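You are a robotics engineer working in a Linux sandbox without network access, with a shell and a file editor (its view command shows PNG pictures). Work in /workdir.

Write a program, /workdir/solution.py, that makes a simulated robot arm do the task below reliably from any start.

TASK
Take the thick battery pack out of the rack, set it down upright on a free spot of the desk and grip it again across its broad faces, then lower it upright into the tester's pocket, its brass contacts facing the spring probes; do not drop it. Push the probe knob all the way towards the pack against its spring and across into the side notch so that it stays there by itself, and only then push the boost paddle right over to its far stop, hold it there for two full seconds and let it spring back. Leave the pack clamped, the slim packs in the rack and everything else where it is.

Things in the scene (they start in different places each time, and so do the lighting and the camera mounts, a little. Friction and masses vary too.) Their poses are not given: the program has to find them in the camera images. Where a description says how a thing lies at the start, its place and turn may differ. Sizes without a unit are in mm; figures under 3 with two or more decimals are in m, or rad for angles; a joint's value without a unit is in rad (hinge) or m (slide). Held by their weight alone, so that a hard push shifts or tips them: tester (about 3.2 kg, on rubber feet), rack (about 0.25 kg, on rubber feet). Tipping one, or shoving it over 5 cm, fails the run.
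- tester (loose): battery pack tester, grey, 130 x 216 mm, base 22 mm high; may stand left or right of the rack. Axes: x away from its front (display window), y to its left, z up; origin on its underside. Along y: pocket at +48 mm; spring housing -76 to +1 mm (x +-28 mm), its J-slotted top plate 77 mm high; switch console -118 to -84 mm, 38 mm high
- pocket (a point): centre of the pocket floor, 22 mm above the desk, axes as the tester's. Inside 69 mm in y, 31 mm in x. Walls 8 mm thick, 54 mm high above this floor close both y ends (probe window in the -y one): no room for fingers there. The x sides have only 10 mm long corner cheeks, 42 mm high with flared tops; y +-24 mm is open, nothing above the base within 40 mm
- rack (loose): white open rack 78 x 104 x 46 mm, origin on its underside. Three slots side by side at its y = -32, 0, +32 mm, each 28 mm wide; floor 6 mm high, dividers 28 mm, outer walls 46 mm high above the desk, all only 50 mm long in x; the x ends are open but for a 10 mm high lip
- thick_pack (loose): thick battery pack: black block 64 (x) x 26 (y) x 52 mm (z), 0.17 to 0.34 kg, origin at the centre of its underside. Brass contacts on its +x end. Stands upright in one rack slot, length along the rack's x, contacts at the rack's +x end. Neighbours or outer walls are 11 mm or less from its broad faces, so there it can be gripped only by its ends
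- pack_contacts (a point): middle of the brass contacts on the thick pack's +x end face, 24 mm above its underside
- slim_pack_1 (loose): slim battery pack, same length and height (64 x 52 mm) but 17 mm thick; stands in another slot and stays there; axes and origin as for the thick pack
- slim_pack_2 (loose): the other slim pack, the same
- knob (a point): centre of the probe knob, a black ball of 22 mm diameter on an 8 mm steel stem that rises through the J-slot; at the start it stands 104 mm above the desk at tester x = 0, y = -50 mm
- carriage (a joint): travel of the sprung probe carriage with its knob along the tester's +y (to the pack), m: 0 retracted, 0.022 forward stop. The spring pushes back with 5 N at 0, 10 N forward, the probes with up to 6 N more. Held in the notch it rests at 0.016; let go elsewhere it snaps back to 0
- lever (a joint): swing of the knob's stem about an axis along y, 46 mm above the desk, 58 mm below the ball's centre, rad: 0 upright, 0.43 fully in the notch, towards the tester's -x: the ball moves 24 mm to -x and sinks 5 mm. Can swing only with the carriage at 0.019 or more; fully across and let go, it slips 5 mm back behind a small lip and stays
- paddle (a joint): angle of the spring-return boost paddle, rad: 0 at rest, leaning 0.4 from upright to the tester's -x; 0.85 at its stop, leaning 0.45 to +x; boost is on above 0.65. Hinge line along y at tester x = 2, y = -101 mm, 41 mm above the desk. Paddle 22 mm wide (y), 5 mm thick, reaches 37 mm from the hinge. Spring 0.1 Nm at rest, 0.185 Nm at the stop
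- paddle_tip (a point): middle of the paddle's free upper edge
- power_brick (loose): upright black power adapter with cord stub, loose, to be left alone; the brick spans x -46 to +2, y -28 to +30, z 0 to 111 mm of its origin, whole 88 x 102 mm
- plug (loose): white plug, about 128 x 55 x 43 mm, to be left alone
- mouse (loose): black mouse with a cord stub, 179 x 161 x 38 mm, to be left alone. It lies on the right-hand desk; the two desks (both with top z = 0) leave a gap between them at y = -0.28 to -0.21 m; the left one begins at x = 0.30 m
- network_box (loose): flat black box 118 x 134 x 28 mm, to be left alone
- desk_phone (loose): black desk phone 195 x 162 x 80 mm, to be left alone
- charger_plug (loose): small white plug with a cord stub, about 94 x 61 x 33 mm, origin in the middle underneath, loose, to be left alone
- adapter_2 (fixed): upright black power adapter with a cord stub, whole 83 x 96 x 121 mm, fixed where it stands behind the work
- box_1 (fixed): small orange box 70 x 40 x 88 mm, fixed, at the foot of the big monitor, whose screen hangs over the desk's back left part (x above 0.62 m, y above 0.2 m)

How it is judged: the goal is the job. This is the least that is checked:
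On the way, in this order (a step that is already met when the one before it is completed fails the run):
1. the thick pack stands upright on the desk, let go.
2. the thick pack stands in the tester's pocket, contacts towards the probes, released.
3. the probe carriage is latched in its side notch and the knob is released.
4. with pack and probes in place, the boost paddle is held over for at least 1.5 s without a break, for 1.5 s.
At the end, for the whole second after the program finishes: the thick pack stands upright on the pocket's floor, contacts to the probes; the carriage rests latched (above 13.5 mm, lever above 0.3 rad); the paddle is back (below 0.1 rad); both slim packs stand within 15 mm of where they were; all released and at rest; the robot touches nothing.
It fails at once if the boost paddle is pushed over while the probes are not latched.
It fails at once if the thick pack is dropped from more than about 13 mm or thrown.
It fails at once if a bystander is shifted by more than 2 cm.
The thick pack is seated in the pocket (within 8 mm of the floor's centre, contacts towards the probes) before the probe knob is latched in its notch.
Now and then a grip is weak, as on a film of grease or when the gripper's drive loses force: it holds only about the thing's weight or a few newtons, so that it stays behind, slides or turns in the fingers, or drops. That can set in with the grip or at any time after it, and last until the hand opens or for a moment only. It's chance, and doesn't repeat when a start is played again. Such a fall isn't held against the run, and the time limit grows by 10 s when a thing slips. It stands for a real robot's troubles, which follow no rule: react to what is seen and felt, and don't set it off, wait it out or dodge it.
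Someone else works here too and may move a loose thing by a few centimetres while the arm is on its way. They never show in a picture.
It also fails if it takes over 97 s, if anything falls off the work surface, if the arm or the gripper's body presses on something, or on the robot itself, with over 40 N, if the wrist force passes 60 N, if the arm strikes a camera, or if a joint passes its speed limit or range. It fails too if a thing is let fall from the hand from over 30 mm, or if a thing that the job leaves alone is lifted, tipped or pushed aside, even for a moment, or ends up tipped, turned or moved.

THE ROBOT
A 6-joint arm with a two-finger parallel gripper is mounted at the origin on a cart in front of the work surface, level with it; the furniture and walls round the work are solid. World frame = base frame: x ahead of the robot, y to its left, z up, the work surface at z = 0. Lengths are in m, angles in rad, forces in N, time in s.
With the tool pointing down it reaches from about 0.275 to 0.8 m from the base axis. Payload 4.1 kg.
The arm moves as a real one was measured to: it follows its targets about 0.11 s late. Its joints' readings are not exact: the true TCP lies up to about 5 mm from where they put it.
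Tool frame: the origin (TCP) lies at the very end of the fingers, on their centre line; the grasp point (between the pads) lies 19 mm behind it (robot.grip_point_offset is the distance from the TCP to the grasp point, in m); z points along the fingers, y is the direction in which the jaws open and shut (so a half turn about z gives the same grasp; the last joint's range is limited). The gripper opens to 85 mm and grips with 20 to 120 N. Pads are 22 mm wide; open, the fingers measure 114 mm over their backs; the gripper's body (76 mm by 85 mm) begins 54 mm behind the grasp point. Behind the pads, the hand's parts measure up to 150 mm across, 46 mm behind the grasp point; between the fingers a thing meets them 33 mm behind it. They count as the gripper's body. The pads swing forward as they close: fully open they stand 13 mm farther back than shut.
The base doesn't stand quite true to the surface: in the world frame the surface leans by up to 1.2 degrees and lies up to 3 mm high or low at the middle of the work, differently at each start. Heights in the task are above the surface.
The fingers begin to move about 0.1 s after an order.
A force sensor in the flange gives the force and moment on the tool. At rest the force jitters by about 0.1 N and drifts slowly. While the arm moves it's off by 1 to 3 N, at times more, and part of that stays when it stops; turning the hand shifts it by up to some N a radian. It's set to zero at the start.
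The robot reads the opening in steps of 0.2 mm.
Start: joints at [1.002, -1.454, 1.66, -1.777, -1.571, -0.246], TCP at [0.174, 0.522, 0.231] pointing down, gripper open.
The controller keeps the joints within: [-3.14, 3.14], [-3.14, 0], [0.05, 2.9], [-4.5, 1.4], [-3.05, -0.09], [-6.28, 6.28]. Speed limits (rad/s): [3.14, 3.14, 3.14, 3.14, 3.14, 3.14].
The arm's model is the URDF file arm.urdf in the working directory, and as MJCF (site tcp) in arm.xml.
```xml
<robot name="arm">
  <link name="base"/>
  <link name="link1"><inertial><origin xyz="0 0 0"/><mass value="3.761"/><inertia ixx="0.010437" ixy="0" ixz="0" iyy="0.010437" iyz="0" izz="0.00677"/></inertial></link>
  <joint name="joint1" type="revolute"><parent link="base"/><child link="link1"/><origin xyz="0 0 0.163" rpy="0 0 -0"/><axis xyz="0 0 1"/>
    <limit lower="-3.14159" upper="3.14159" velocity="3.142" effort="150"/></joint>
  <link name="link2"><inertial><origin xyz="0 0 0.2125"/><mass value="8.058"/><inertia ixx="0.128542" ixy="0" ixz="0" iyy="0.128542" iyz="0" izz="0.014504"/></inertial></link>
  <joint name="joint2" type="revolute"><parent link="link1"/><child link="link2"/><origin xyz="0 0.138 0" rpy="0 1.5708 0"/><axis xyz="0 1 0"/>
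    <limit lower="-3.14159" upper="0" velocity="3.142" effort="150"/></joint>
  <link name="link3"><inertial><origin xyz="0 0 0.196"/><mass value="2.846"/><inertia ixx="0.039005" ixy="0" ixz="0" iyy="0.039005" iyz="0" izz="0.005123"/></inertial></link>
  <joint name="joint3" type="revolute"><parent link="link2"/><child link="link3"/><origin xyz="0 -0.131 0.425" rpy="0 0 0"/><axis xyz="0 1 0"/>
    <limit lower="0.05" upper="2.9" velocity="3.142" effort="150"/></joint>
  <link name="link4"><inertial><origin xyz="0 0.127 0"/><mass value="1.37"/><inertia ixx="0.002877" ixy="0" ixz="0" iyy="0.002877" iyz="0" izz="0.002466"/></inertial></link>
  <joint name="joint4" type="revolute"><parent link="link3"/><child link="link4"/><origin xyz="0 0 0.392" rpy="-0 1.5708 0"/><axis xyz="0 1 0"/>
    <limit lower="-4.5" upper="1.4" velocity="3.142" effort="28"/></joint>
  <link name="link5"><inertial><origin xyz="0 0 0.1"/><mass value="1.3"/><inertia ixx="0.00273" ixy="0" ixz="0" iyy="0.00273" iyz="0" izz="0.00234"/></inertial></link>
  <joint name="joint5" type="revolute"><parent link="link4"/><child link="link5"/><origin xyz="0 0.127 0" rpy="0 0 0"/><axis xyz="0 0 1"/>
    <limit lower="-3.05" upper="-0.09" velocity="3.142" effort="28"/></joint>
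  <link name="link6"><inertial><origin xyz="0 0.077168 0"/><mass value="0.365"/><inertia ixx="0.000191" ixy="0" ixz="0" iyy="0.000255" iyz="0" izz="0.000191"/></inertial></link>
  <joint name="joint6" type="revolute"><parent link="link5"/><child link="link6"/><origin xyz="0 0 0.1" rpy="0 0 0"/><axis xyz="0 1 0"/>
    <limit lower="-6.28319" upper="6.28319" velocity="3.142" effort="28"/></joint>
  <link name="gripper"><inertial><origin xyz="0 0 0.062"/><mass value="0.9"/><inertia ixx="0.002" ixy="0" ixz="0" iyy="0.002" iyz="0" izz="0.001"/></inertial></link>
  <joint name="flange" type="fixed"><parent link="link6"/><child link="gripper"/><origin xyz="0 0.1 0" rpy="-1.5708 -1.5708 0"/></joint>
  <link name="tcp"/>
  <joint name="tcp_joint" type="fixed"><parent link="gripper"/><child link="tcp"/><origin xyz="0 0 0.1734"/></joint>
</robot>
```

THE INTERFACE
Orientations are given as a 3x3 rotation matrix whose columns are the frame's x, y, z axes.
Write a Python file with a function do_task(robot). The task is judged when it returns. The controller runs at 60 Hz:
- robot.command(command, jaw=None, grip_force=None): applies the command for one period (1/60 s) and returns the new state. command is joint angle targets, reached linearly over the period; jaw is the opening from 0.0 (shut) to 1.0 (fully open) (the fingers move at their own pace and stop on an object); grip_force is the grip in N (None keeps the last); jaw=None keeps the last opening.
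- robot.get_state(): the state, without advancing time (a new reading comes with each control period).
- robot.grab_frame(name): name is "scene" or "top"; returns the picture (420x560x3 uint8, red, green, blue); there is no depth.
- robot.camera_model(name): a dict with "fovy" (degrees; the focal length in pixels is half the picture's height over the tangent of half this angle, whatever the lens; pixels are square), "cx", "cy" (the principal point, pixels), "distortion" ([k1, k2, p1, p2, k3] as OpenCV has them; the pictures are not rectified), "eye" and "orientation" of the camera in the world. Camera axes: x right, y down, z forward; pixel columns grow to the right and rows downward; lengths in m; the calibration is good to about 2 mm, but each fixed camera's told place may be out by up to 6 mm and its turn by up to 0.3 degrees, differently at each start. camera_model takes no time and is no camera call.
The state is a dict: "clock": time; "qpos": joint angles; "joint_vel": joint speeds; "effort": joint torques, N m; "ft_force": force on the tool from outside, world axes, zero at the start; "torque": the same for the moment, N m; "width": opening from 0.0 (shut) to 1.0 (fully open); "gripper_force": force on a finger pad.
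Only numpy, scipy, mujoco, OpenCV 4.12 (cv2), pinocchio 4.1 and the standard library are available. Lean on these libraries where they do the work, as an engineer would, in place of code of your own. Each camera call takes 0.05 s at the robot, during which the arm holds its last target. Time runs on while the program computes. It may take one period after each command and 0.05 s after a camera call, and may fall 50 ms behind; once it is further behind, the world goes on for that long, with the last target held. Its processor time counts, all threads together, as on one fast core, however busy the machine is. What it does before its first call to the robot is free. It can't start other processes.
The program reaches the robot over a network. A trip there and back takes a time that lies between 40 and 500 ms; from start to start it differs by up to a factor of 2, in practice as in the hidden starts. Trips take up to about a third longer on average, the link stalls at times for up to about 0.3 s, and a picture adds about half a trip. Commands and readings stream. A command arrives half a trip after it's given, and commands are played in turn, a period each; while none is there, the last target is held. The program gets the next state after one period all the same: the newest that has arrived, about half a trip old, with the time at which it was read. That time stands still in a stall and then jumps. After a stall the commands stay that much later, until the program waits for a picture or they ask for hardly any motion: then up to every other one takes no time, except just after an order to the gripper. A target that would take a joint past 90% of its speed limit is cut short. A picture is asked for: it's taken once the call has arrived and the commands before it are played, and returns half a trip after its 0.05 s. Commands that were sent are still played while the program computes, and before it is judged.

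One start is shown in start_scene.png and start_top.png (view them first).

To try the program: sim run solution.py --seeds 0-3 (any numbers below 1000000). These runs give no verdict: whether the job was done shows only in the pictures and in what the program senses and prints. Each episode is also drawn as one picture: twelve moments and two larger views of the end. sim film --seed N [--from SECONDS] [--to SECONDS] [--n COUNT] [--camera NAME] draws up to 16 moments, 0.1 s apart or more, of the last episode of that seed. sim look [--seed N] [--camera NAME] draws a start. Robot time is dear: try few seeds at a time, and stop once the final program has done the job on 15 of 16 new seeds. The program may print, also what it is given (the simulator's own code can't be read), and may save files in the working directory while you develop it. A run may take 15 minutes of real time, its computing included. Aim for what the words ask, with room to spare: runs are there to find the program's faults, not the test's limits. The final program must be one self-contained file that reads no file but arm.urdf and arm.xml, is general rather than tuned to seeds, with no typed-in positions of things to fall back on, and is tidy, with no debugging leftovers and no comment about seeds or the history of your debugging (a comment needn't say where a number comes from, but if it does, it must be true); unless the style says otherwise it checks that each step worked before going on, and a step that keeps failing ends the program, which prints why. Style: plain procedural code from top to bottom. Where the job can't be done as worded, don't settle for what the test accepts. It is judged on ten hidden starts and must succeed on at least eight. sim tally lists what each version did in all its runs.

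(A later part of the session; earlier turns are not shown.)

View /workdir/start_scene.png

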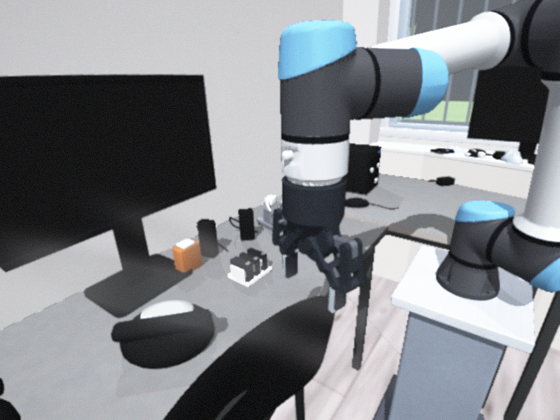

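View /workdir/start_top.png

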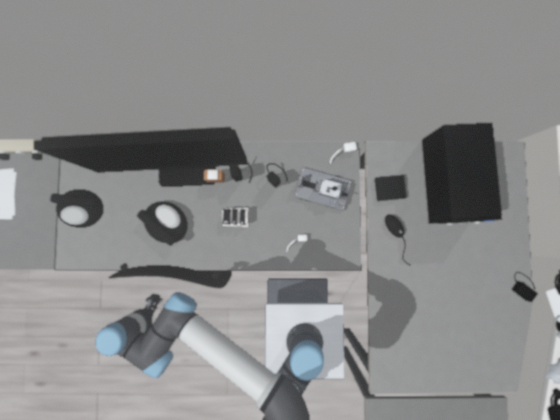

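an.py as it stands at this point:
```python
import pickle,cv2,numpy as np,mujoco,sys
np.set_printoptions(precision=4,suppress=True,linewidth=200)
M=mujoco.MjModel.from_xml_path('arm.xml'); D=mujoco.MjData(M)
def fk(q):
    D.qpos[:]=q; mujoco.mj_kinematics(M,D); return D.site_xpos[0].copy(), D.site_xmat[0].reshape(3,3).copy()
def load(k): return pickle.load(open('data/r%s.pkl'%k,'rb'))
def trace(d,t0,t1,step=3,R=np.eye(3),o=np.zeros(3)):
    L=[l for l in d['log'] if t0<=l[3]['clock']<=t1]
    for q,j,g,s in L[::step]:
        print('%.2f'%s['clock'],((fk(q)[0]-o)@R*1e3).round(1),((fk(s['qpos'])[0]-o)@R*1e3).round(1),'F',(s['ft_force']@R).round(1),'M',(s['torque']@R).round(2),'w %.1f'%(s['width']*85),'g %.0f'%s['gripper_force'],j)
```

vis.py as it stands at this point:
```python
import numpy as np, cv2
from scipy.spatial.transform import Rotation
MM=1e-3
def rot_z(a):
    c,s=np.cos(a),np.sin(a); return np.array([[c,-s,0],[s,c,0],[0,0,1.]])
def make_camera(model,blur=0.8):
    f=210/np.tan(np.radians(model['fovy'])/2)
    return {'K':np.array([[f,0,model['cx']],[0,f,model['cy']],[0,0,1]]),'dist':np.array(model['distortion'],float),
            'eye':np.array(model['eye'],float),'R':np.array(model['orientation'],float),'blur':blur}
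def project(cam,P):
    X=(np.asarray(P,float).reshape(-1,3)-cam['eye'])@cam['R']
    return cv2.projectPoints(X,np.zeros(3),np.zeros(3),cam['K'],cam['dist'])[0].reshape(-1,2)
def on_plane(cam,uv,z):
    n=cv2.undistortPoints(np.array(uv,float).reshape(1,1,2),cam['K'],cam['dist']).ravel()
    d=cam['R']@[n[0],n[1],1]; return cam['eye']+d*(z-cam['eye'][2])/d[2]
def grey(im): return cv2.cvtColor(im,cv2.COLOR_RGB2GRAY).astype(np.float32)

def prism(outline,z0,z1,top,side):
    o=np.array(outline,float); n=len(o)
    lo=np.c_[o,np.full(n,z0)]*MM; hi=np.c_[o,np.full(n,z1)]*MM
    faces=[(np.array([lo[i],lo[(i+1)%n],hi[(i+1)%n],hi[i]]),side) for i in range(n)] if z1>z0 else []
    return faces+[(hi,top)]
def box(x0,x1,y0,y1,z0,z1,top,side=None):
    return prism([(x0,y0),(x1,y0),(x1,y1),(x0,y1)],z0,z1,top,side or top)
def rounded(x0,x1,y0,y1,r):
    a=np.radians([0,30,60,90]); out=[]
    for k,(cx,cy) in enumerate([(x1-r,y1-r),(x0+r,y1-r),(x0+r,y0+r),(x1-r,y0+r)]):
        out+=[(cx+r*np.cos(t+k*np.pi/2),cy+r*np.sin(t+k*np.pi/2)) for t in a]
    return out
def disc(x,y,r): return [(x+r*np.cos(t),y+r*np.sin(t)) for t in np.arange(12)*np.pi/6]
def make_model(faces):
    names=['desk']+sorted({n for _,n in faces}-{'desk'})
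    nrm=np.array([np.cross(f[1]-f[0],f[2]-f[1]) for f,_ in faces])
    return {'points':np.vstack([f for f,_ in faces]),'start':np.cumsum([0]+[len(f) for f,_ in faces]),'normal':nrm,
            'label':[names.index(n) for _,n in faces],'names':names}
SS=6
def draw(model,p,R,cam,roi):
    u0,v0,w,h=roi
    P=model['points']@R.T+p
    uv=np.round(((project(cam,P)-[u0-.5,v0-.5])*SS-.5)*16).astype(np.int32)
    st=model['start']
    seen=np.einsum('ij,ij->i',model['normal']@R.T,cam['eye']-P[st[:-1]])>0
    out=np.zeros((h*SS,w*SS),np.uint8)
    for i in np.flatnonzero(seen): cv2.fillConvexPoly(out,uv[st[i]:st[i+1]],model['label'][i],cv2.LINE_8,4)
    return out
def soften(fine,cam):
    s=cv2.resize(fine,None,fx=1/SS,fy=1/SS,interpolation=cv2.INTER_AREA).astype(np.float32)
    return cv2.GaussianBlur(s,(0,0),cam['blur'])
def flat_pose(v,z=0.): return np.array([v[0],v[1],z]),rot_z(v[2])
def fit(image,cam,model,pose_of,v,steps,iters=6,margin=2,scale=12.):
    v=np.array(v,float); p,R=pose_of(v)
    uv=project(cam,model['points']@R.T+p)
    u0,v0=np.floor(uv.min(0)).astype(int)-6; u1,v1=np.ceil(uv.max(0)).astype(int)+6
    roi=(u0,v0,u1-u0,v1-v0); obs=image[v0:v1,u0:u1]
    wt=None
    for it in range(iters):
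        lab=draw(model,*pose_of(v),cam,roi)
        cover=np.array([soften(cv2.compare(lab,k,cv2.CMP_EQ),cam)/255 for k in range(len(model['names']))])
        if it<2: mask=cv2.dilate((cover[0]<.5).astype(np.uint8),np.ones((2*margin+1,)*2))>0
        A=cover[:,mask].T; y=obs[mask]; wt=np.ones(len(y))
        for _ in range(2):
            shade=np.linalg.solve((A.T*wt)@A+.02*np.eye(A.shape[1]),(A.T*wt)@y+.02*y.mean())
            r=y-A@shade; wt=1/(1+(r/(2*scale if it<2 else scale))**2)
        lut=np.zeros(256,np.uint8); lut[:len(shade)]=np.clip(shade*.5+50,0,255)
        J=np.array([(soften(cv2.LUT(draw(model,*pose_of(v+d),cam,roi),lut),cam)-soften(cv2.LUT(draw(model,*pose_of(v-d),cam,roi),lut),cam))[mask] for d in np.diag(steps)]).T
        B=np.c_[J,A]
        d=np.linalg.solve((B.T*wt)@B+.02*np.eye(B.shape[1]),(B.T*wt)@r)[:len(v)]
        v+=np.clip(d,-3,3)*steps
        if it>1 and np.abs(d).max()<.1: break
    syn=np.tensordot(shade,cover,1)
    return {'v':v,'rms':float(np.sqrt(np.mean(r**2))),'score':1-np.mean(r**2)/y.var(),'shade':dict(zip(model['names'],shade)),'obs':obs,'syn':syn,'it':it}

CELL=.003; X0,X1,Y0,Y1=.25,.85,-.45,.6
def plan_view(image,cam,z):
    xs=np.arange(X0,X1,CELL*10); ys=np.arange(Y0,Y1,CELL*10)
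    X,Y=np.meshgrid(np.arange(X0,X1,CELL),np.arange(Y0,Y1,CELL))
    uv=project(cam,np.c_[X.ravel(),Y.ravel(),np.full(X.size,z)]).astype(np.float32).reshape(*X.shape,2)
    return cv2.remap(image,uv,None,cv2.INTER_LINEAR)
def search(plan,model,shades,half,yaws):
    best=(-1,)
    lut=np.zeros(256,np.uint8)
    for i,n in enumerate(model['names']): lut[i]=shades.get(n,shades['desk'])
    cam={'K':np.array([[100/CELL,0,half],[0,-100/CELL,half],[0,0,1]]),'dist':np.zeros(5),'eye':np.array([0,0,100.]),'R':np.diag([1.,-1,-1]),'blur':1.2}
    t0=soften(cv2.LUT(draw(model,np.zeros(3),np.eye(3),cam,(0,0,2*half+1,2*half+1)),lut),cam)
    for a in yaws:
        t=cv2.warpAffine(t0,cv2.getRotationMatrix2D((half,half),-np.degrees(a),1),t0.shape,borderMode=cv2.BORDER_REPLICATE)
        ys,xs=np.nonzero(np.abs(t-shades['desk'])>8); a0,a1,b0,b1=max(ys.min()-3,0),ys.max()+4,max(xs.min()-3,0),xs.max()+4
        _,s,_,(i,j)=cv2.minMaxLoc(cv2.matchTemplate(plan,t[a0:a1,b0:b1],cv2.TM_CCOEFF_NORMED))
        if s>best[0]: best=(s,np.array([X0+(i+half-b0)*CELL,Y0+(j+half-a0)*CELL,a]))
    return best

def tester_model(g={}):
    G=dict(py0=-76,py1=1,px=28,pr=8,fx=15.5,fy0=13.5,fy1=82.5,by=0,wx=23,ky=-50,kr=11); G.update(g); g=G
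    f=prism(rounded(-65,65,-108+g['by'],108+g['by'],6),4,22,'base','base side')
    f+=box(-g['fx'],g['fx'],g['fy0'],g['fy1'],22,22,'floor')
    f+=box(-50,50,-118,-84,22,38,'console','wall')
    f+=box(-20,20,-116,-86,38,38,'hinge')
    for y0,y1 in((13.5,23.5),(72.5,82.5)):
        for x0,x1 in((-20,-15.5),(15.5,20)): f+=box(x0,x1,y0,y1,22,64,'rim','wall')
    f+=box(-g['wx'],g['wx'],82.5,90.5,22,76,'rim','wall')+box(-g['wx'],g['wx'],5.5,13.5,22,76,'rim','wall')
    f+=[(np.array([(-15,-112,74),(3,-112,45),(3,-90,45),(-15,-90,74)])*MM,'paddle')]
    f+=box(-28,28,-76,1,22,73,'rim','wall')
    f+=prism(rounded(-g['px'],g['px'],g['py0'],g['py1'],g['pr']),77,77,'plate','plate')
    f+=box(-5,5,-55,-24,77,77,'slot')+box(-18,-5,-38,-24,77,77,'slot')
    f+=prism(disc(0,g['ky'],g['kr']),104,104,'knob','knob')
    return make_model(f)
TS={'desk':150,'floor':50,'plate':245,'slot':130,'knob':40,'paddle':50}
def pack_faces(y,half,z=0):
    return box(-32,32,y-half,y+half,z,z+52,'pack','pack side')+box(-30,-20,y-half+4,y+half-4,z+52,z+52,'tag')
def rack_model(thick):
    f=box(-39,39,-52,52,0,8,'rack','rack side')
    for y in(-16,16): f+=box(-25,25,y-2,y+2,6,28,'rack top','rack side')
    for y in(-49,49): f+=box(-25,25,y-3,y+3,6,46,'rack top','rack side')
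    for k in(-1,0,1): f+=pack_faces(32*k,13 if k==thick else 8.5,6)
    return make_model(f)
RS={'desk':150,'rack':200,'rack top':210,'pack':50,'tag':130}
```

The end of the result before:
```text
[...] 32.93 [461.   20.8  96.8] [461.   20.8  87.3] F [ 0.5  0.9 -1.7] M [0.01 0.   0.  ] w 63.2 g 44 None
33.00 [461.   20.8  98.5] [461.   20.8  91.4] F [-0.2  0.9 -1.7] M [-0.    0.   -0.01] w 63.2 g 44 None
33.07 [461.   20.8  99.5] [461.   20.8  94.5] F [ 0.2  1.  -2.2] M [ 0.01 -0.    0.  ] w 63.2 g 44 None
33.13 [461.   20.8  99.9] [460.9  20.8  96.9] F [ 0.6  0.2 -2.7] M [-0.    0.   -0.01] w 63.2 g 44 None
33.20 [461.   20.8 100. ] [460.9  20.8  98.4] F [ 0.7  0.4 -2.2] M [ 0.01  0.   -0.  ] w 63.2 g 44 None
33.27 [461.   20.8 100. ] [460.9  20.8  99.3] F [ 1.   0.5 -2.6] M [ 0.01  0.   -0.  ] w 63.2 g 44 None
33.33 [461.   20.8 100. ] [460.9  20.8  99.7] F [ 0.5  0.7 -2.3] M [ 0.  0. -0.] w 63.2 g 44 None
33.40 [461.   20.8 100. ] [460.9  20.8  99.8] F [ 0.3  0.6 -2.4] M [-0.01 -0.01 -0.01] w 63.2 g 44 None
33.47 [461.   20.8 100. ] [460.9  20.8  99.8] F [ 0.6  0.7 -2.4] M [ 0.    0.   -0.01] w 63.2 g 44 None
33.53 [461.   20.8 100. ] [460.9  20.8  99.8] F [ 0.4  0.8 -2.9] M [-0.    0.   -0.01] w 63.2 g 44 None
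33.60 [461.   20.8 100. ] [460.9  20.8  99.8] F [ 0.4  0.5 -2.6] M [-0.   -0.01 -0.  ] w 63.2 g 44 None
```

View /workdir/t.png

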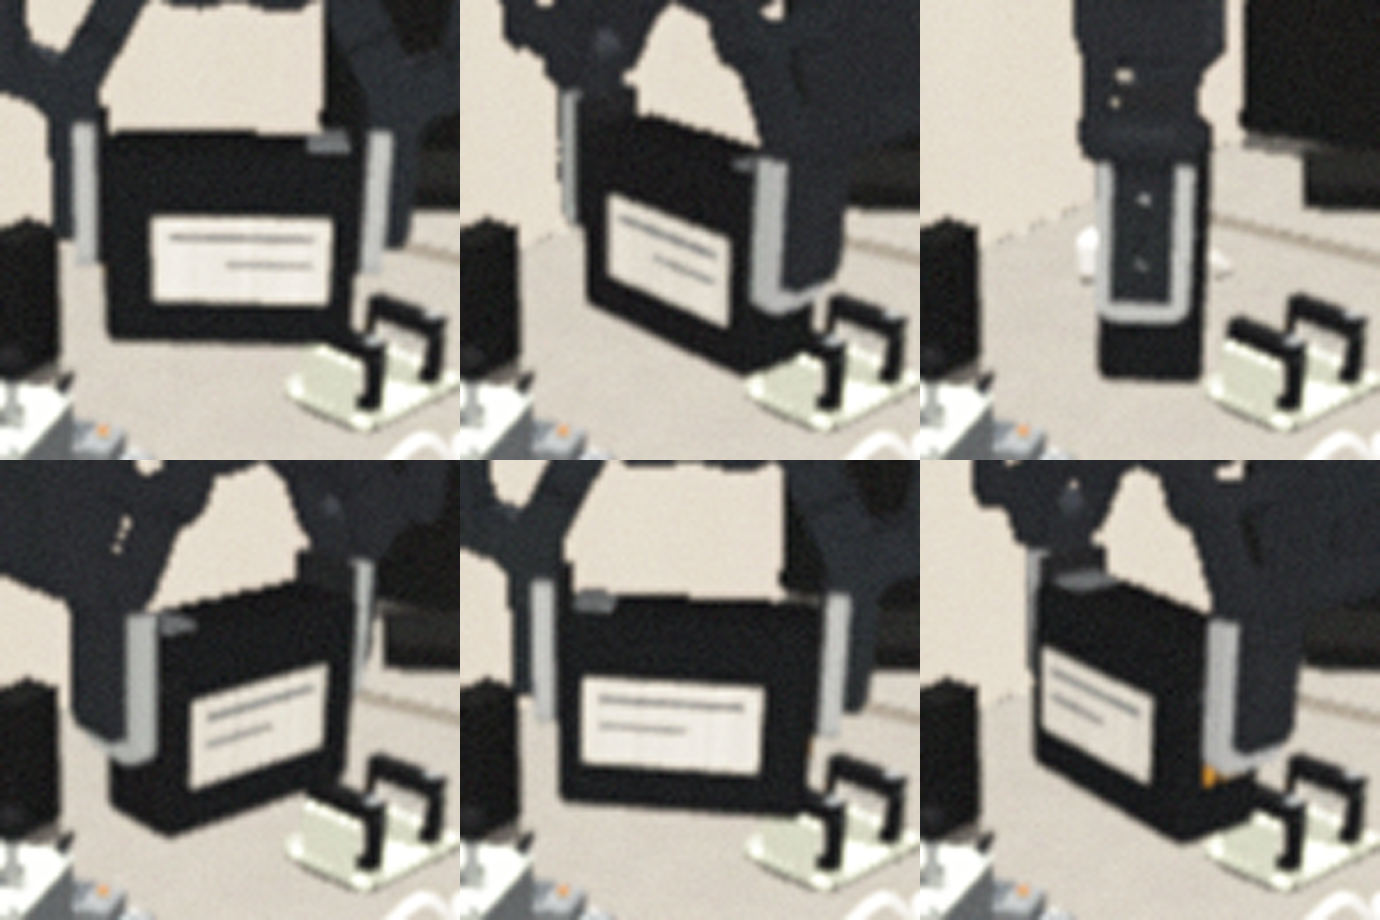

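```bash
cd /workdir; cat > avg.py <<'E'
from vis import *
import pickle
res=pickle.load(open('res.pkl','rb'))
def avg(sel,z,hx,hy,k=4):
    X,Y=np.meshgrid(np.arange(hx,-hx,-1/k),np.arange(hy,-hy,-1/k),indexing='ij'); acc=0;n=0
    for i in range(24):
        v=sel(i)
        if v is None: continue
        d=pickle.load(open('data/s%02d.pkl'%i,'rb')); cam=make_camera(d['cams']['top'])
        P=np.c_[X.ravel(),Y.ravel(),np.full(X.size,z)]*MM@rot_z(v[2]).T+[v[0],v[1],0]
        Q=(P-cam['eye'])@cam['R']; x=Q[:,:2]/Q[:,2:]; x*=1+cam['dist'][0]*(x*x).sum(1,keepdims=True)
        uv=(x*cam['K'][0,0]+cam['K'][:2,2]).astype(np.float32).reshape(*X.shape,2)
        acc=acc+cv2.remap(d['top'],uv,None,cv2.INTER_CUBIC).astype(float); n+=1
    a=acc/n; a=a+1.5*(a-cv2.GaussianBlur(a,(0,0),4*k)); a=a.clip(0,255).astype(np.uint8)
    for y in range(-120,121,10):
        u=int((hy-y)*k); cv2.line(a,(u,0),(u,14 if y%50 else 30),(255,0,0))
    for x in range(-120,121,10):
        u=int((hx-x)*k); cv2.line(a,(0,u),(14 if x%50 else 30,u),(255,0,0))
    return a[...,::-1]
cv2.imwrite('t0.png',np.vstack([avg(lambda i:res[i][0],z,75,140) for z in(77,22)]))
cv2.imwrite('t1.png',np.vstack([np.hstack([avg(lambda i:res[i][2] if res[i][1][0]==k else None,z,50,60) for k in(-1,0,1)]) for z in(58,10)]))
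E
python avg.py
```

View /workdir/t0.png

View /workdir/t1.png

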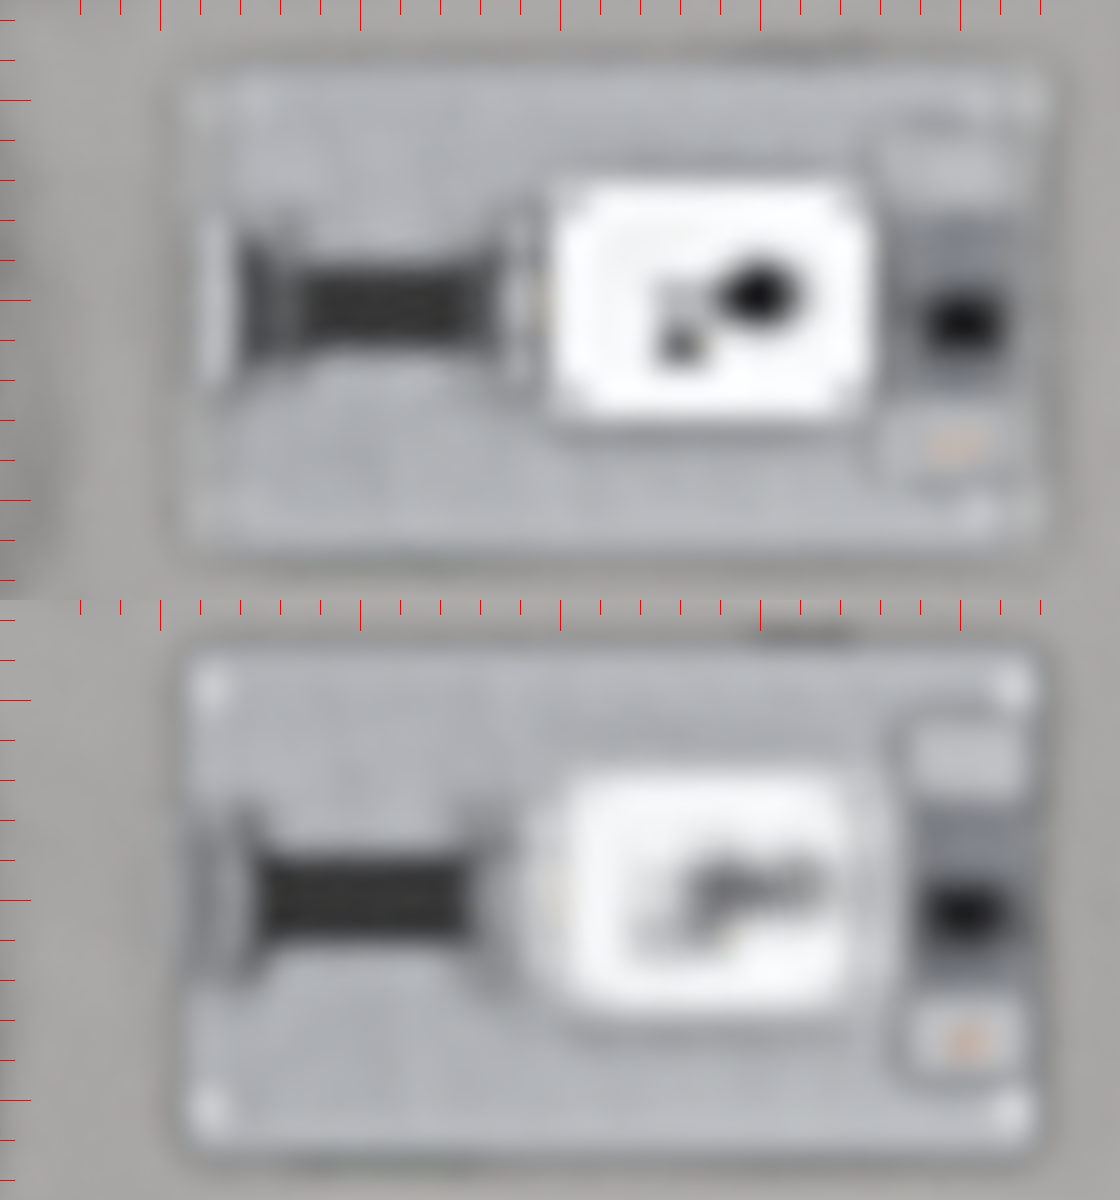

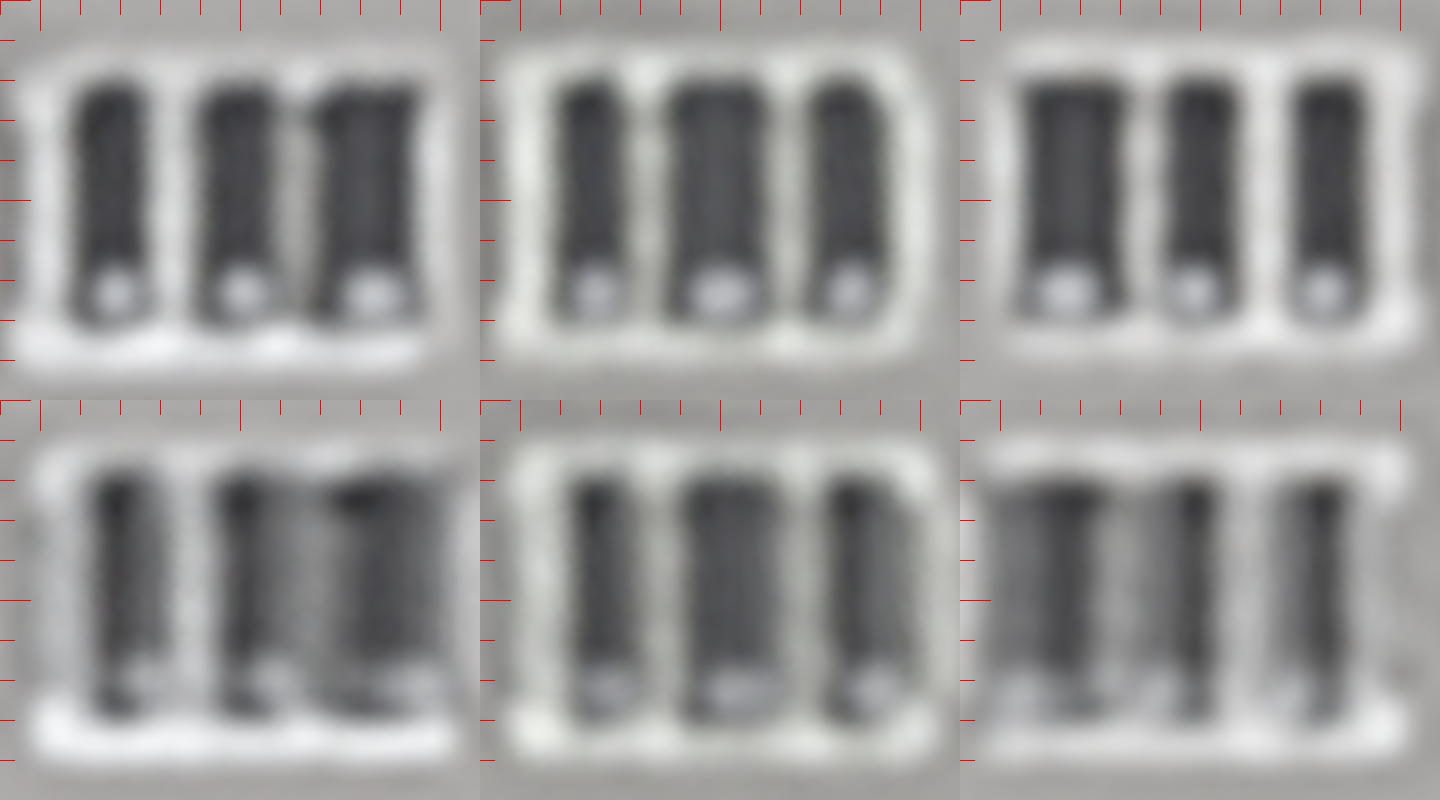

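```bash
cd /workdir; cat > vis2.py <<'E'
from vis import *
import vis
def box(x0,x1,y0,y1,z0,z1,top,side=None):
    f=prism([(x0,y0),(x1,y0),(x1,y1),(x0,y1)],z0,z1,top,None)
    return [(p,n or (side or top)+' '+'yx'[i%2]) for i,(p,n) in enumerate(f)]
def make_model(ground,parts):
    faces=ground+[f for p in parts for f in p]
    m=vis.make_model(faces)
    m['part']=np.array([0]*len(ground)+[k+1 for k,p in enumerate(parts) for f in p])
    m['centre']=np.array([np.vstack([f for f,_ in p]).mean(0) for p in parts])
    return m
def draw(model,p,R,cam,roi):
    u0,v0,w,h=roi
    P=model['points']@R.T+p
    uv=np.round(((project(cam,P)-[u0-.5,v0-.5])*SS-.5)*16).astype(np.int32)
    st=model['start']
    seen=np.einsum('ij,ij->i',model['normal']@R.T,cam['eye']-P[st[:-1]])>0
    far=np.r_[np.inf,np.linalg.norm((model['centre']@R.T+p-cam['eye'])[:,:2],axis=1)][model['part']]
    out=np.zeros((h*SS,w*SS),np.uint8)
    for i in np.argsort(-far,kind='stable'):
        if seen[i]: cv2.fillConvexPoly(out,uv[st[i]:st[i+1]],model['label'][i],cv2.LINE_8,4)
    return out
vis.draw=draw
TG=dict(py0=-76,py1=1,px=28,pr=8,fx=12,fy0=16,fy1=80,by0=-122,by1=94,bx=65,wx=21,kr=11,cx=45,hx0=-22,hx1=24,hz=40,sx=5,sy=-24,nx=-18,ny=-38,pdx=-15,pdx1=2)
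def tester_model(g={}):
    g={**TG,**g}
    base=prism(rounded(-g['bx'],g['bx'],g['by0'],g['by1'],6),4,22,'base','base side')+box(-g['fx'],g['fx'],g['fy0'],g['fy1'],22,22,'mat')
    console=box(-g['cx'],g['cx'],-118,-84,22,38,'console','wall')+box(g['hx0'],g['hx1'],-117,-85,g['hz'],g['hz'],'hinge')
    console+=[(np.array([(g['pdx'],-112,74),(g['pdx1'],-112,45),(g['pdx1'],-90,45),(g['pdx'],-90,74)])*MM,'black')]
    housing=box(-28,28,-76,1,22,76,'rim','wall')+prism(rounded(-g['px'],g['px'],g['py0'],g['py1'],g['pr']),77,77,'plate',None)
    housing+=box(-g['sx'],g['sx'],-55,g['sy'],77,77,'slot')+box(g['nx'],-g['sx'],g['ny'],g['sy'],77,77,'notch')+prism(disc(0,-50,g['kr']),104,104,'black',None)
    cheeks=[box(x,x+5,y,y+10,22,64,'rim','wall') for x in(-20.5,15.5) for y in(13.5,72.5)]
    walls=[box(-g['wx'],g['wx'],y,y+8,22,76,'rim','wall') for y in(5.5,82.5)]
    return make_model(base,[console,housing]+cheeks+walls)
TS={'desk':150,'mat':50,'plate':245,'slot':160,'notch':110,'black':40,'hinge':110}
RG=dict(rx=39,ry=52,rz=8,dw=2,w0=46,w1=52,t0=-30,t1=-19,ti=4,l0=-26,l1=19,lz0=9,lz1=32)
def pack_faces(y,half,z=0,g=RG):
    lab=[(np.array([(g['l0'],y+s*half,z+g['lz0']),(g['l1'],y+s*half,z+g['lz0']),(g['l1'],y+s*half,z+g['lz1']),(g['l0'],y+s*half,z+g['lz1'])])[::-s]*MM,'label') for s in(-1,1)]
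    f=[(p,'pack' if n=='pack' else 'pack side') for p,n in box(-32,32,y-half,y+half,z,z+52,'pack')]
    return f+lab+box(g['t0'],g['t1'],y-half+g['ti'],y+half-g['ti'],z+52,z+52,'tag')
def rack_model(thick,g={}):
    g={**RG,**g}
    f=box(-g['rx'],g['rx'],-g['ry'],g['ry'],0,g['rz'],'tray','rack')
    parts=[box(-25,25,y-g['dw'],y+g['dw'],6,28,'divider','rack') for y in(-16,16)]
    parts+=[box(-25,25,y0,y1,6,46,'rack','rack') for y0,y1 in((-g['w1'],-g['w0']),(g['w0'],g['w1']))]
    parts+=[pack_faces(32*k,13 if k==thick else 8.5,6,g) for k in(-1,0,1)]
    return make_model(f,parts)
E
cat > opt.py <<'E'
from vis2 import *
import pickle,sys
from multiprocessing import Pool
cv2.setNumThreads(1)
res=pickle.load(open('res.pkl','rb')); DD=[pickle.load(open('data/s%02d.pkl'%i,'rb')) for i in range(24)]
def cost(a):
    which,g=a; c=0
    for d,r in zip(DD,res):
        cam=make_camera(d['cams']['top'],g['blur']); im=grey(d['top'])
        if which=='t': f=fit(im,cam,tester_model(g),flat_pose,r[0],np.array([.001,.001,.015]),3)
        else: f=fit(im,cam,rack_model(r[1][0],g),flat_pose,r[2],np.array([.001,.001,.03]),3,1)
        e=f['obs']-f['syn']; e=np.pad(e,40)[...]; c+=np.log1p(((f['obs']-f['syn'])/12)**2).sum()-0 if 0 else np.log(np.mean(np.log1p((f['r']/12)**2))*1)
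    return c/24
E
sed -i "s/return {'v':v,'rms'/return {'r':r,'v':v,'rms'/" vis.py
cat >> opt.py <<'E'
if __name__=='__main__':
  with Pool(4) as P:
    for which,G,keys in(('t',TG,['pr','fx','fy0','fy1','wx','kr','cx','hx0','hx1','sx','sy','nx','ny','pdx','pdx1','px','py0','py1']),('r',RG,['rz','dw','w0','w1','t0','t1','ti','rx','ry'])):
        g={**G,'blur':.8}; best=cost((which,g)); print(which,best)
        for rnd in range(2):
            for k in ['blur']+keys:
                st=.06 if k=='blur' else 1 if rnd==0 else .5
                c=[{**g,k:g[k]+s*st} for s in(-2,-1,1,2)]; cs=P.map(cost,[(which,x) for x in c])
                if min(cs)<best-.002: best=min(cs); g=c[int(np.argmin(cs))]
            print(best,{k:(G.get(k),v) for k,v in g.items() if G.get(k)!=v},flush=True)
E
time OMP_NUM_THREADS=1 OPENBLAS_NUM_THREADS=1 python opt.py
```

```text
t -0.8272398087908082
-0.918351634436778 {'py0': (-76, -77), 'py1': (1, 2), 'wx': (21, 23), 'kr': (11, 9), 'hx0': (-22, -24), 'pdx': (-15, -13), 'blur': (None, 0.92)}
-0.9354593659294487 {'py0': (-76, -77), 'py1': (1, 2), 'fx': (12, 11.0), 'fy0': (16, 17.0), 'fy1': (80, 79.5), 'wx': (21, 23), 'kr': (11, 9), 'hx0': (-22, -24), 'pdx': (-15, -13), 'blur': (None, 0.98)}
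r -0.6676965311538314
-0.7748481855582265 {'rz': (8, 9), 'dw': (2, 1), 't1': (-19, -18), 'ti': (4, 3), 'blur': (None, 0.92)}
-0.8212011537516859 {'rx': (39, 38.5), 'rz': (8, 9.5), 'dw': (2, 1), 't1': (-19, -18), 'ti': (4, 3), 'blur': (None, 1.04)}

real	0m41.131s
user	2m27.316s
sys	0m1.815s
```

```bash
cd /workdir; cat > tv2.py <<'E'
from vis2 import *
import pickle
np.set_printoptions(precision=2,suppress=True,linewidth=200)
res=pickle.load(open('res.pkl','rb'))
g=dict(rz=9,dw=1.5,t1=-18,ti=3)
RM={k:rack_model(k,g) for k in(-1,0,1,None)}
SH={'desk':190,'tray':245,'rack':245,'divider':245,'rack x':200,'rack y':200,'pack':45,'pack side':35,'label':200,'tag':170}
def align(im,cam,model,p,R,sh,win=9):
    uv=project(cam,model['points']@R.T+p); u0,v0=np.floor(uv.min(0)).astype(int)-2; u1,v1=np.ceil(uv.max(0)).astype(int)+2
    lut=np.zeros(256,np.uint8); lut[:len(model['names'])]=[sh.get(n,sh['desk']) for n in model['names']]
    t=soften(cv2.LUT(draw(model,p,R,cam,(u0,v0,u1-u0,v1-v0)),lut),cam)
    _,s,_,l=cv2.minMaxLoc(cv2.matchTemplate(im[v0-win:v1+win,u0-win:u1+win],t,cv2.TM_CCOEFF_NORMED))
    return s,np.array(l)-win
tiles=[]
for i in range(24):
    d=pickle.load(open('data/s%02d.pkl'%i,'rb')); cam=make_camera(d['cams']['top'],1.); im=grey(d['top'])
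    fs=[fit(im,cam,RM[k],flat_pose,res[i][2],np.array([.001,.001,.03]),5,1) for k in(-1,0,1)]
    c=np.array([f['rms'] for f in fs]); v=fs[c.argmin()]['v']
    cs=make_camera(d['cams']['scene'],.7); ims=grey(d['scene'])
    s,sh=align(ims,cs,RM[None],*flat_pose(v),SH); cs['K'][:2,2]+=sh
    po=lambda w:(np.r_[v[:2],0]+cs['R'][:,:2]@w[:2],rot_z(w[2]))
    f2=[fit(ims,cs,RM[k],po,[0,0,v[2]],np.array([.001,.001,.03]),5,1) for k in(-1,0,1)]
    c2=np.array([f['rms'] for f in f2]); b=f2[c2.argmin()]
    print(i,c.argmin(),c/c.min(),round(1-fs[c.argmin()]['score'],2),'| %.2f'%s,sh,c2.argmin(),c2/c2.min(),round(1-b['score'],2),round(np.degrees(b['v'][2]-v[2]),1))
    tiles.append(np.hstack([cv2.resize(x,(170,170),interpolation=cv2.INTER_CUBIC) for x in(b['obs'],b['syn'])]))
cv2.imwrite('t.png',np.vstack([np.hstack(tiles[4*r:4*r+4]) for r in range(6)]).clip(0,255).astype(np.uint8))
E
python tv2.py
```

View /workdir/t.png

```text
0 1 [1.5  1.   1.48] 0.09 | 0.36 [-9  2] 0 [1.   1.05 1.03] 0.69 -2.0
1 2 [1.49 1.16 1.  ] 0.08 | 0.87 [ 3 -2] 2 [1.14 1.14 1.  ] 0.16 -0.1
2 2 [1.1  1.02 1.  ] 0.16 | 0.57 [1 2] 0 [1.   1.12 1.07] 0.53 1.2
3 1 [1.7  1.   1.71] 0.06 | 0.38 [-9  9] 0 [1.   1.02 1.01] 0.33 4.1
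4 0 [1.   1.33 1.78] 0.07 | 0.39 [-7  9] 0 [1.   1.01 1.02] 0.6 -2.7
5 2 [1.89 1.57 1.  ] 0.08 | 0.78 [-2 -3] 2 [1.2  1.13 1.  ] 0.12 0.2
6 2 [2.84 1.95 1.  ] 0.03 | 0.93 [-3 -3] 2 [1.44 1.37 1.  ] 0.14 -0.4
7 1 [1.6  1.   1.77] 0.07 | 0.22 [-9 -1] 2 [1.16 1.07 1.  ] 0.86 5.6
8 2 [1.98 1.52 1.  ] 0.05 | 0.76 [-2 -2] 2 [1.39 1.36 1.  ] 0.14 -0.4
9 2 [1.59 1.62 1.  ] 0.07 | 0.51 [3 1] 0 [1.   1.01 1.01] 0.21 -1.6
10 2 [2.4  1.94 1.  ] 0.06 | 0.88 [ 0 -2] 2 [1.32 1.21 1.  ] 0.09 0.2
11 0 [1.   1.76 1.67] 0.08 | 0.67 [-2  0] 0 [1.   1.38 1.36] 0.13 1.5
12 2 [2.1  2.27 1.  ] 0.05 | 0.40 [ 0 -2] 0 [1.   1.02 1.01] 0.44 -0.4
13 1 [1.82 1.   1.77] 0.03 | 0.23 [8 9] 0 [1.   1.   1.35] 0.97 5.9
14 0 [1.   1.07 1.35] 0.12 | 0.26 [ 3 -3] 1 [1.02 1.   1.02] 0.96 -1.0
15 2 [2.08 1.68 1.  ] 0.06 | 0.74 [1 1] 2 [1.05 1.06 1.  ] 0.17 0.4
16 1 [1.5  1.   1.25] 0.13 | 0.82 [-3 -3] 1 [1.25 1.   1.18] 0.14 1.1
17 1 [1.86 1.   1.77] 0.03 | 0.26 [9 0] 0 [1.   1.   1.01] 0.92 2.0
18 2 [1.96 2.16 1.  ] 0.05 | 0.37 [-8 -2] 1 [1.   1.   1.04] 0.82 -9.3
19 0 [1.   1.36 1.53] 0.08 | 0.18 [-5  3] 1 [1.22 1.   1.36] 0.91 8.2
20 1 [1.05 1.   1.04] 0.28 | 0.30 [1 8] 2 [1.06 1.05 1.  ] 0.76 2.7
21 0 [1.   1.39 1.44] 0.12 | 0.86 [ 2 -2] 0 [1.   1.17 1.23] 0.17 1.5
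22 0 [1.   2.04 2.47] 0.04 | 0.32 [-9  1] 0 [1.   1.01 1.02] 0.74 -5.5
23 2 [1.25 1.24 1.  ] 0.1 | 0.83 [0 1] 2 [1.21 1.22 1.  ] 0.06 0.9
```

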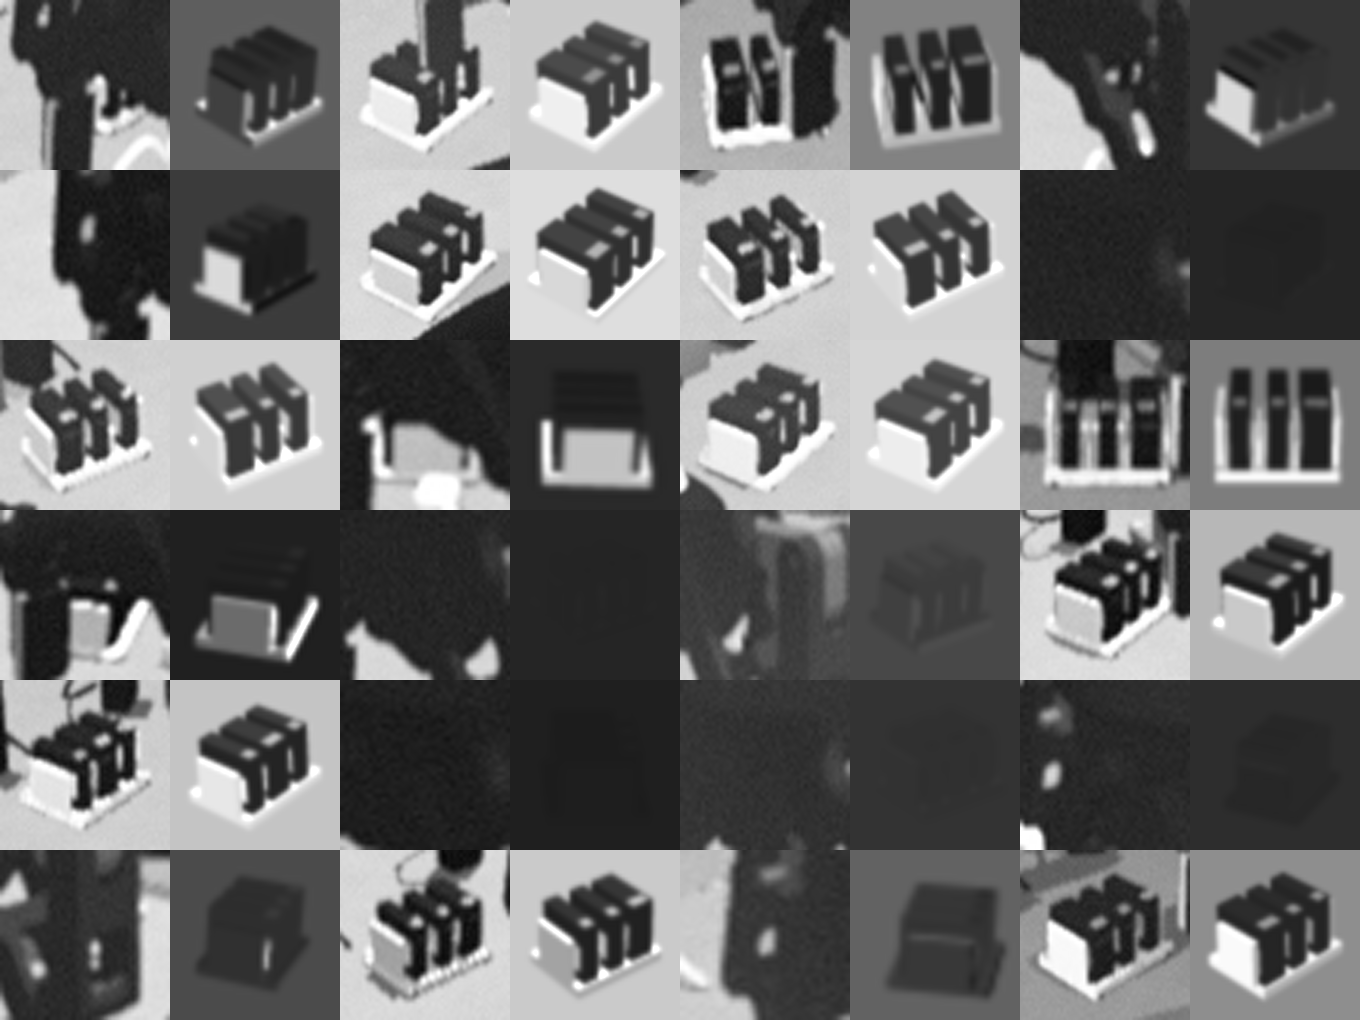

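```bash
cd /workdir; cat > t3.py <<'E'
from vis2 import *
from an import *
d=load(67647); cam=make_camera(d['cams']['top']); cs=make_camera(d['cams']['scene']); T=[]; S=[]
for n,im,s,i in d['shots'][1:15]:
    p=fk(s['qpos'])[0]; c=cam if n=='top' else cs
    u,v=project(c,p+[0,0,.325])[0].astype(int)
    if v<30: S.append(np.zeros((200,200,3),np.uint8)); continue
    (T if n=='top' else S).append(cv2.resize(im[v-30:v+30,u-30:u+30],(200,200),interpolation=cv2.INTER_CUBIC)); print(n,p)
a=np.vstack([np.hstack(T),np.hstack(S)])
tiles=[]
for i in(2,11,16,17,20,23,5,14):
    d=pickle.load(open('data/s%02d.pkl'%i,'rb')); cam=make_camera(d['cams']['top'])
    pl=plan_view(grey(d['top']),cam,0); desk=np.median(pl[90:300,30:150])
    e=cv2.morphologyEx(cv2.GaussianBlur(pl,(0,0),.7),cv2.MORPH_GRADIENT,np.ones((3,3)))/desk
    occ=(e>.07)|(pl<.5*desk)
    dist=cv2.distanceTransform((~occ).astype(np.uint8),cv2.DIST_L2,5)*CELL
    print(i,dist[90:300,40:140].max())
    v=np.dstack([pl,pl,pl]); v[occ]=(0,0,255); v[dist>.07]=(0,255,0); tiles.append(v.transpose(1,0,2)[::-1,::-1].astype(np.uint8))
cv2.imwrite('t.png',np.vstack([a[...,::-1],np.hstack(tiles[:4]),np.hstack(tiles[4:])]))
E
python t3.py; python -c "
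from vis2 import *
import pickle
d=pickle.load(open('data/p01.pkl','rb')); cs=make_camera(d['cams']['scene']); ct=make_camera(d['cams']['top'])
for z in(.05,.1,.15,.2): print(z,on_plane(cs,(335,288),z).round(3),on_plane(cs,(250,330),z).round(3),on_plane(ct,(222,275),z).round(3),on_plane(ct,(165,268),z).round(3))
"
```

View /workdir/t.png

```text
top [0.33 0.1  0.28]
top [0.4968 0.1093 0.15  ]
scene [0.4968 0.1093 0.15  ]
top [0.53   0.3491 0.15  ]
scene [0.53   0.3491 0.15  ]
top [0.4945 0.4553 0.15  ]
scene [0.4945 0.4553 0.15  ]
top [0.461  0.0208 0.15  ]
scene [0.461  0.0208 0.15  ]
top [0.461  0.0208 0.075 ]
scene [0.461  0.0208 0.075 ]
top [0.4609 0.0208 0.0998]
scene [0.4609 0.0208 0.0998]
2 0.11631629
11 0.11514418
16 0.126
17 0.120000005
20 0.096
23 0.07495349
5 0.11333488
14 0.11152558
0.05 [0.262 0.314 0.05 ] [0.323 0.521 0.05 ] [0.274 0.338 0.05 ] [0.305 0.561 0.05 ]
0.1 [0.234 0.375 0.1  ] [0.288 0.558 0.1  ] [0.282 0.329 0.1  ] [0.312 0.545 0.1  ]
0.15 [0.205 0.437 0.15 ] [0.252 0.594 0.15 ] [0.29  0.321 0.15 ] [0.32  0.528 0.15 ]
0.2 [0.177 0.499 0.2  ] [0.216 0.631 0.2  ] [0.299 0.312 0.2  ] [0.327 0.511 0.2  ]
```

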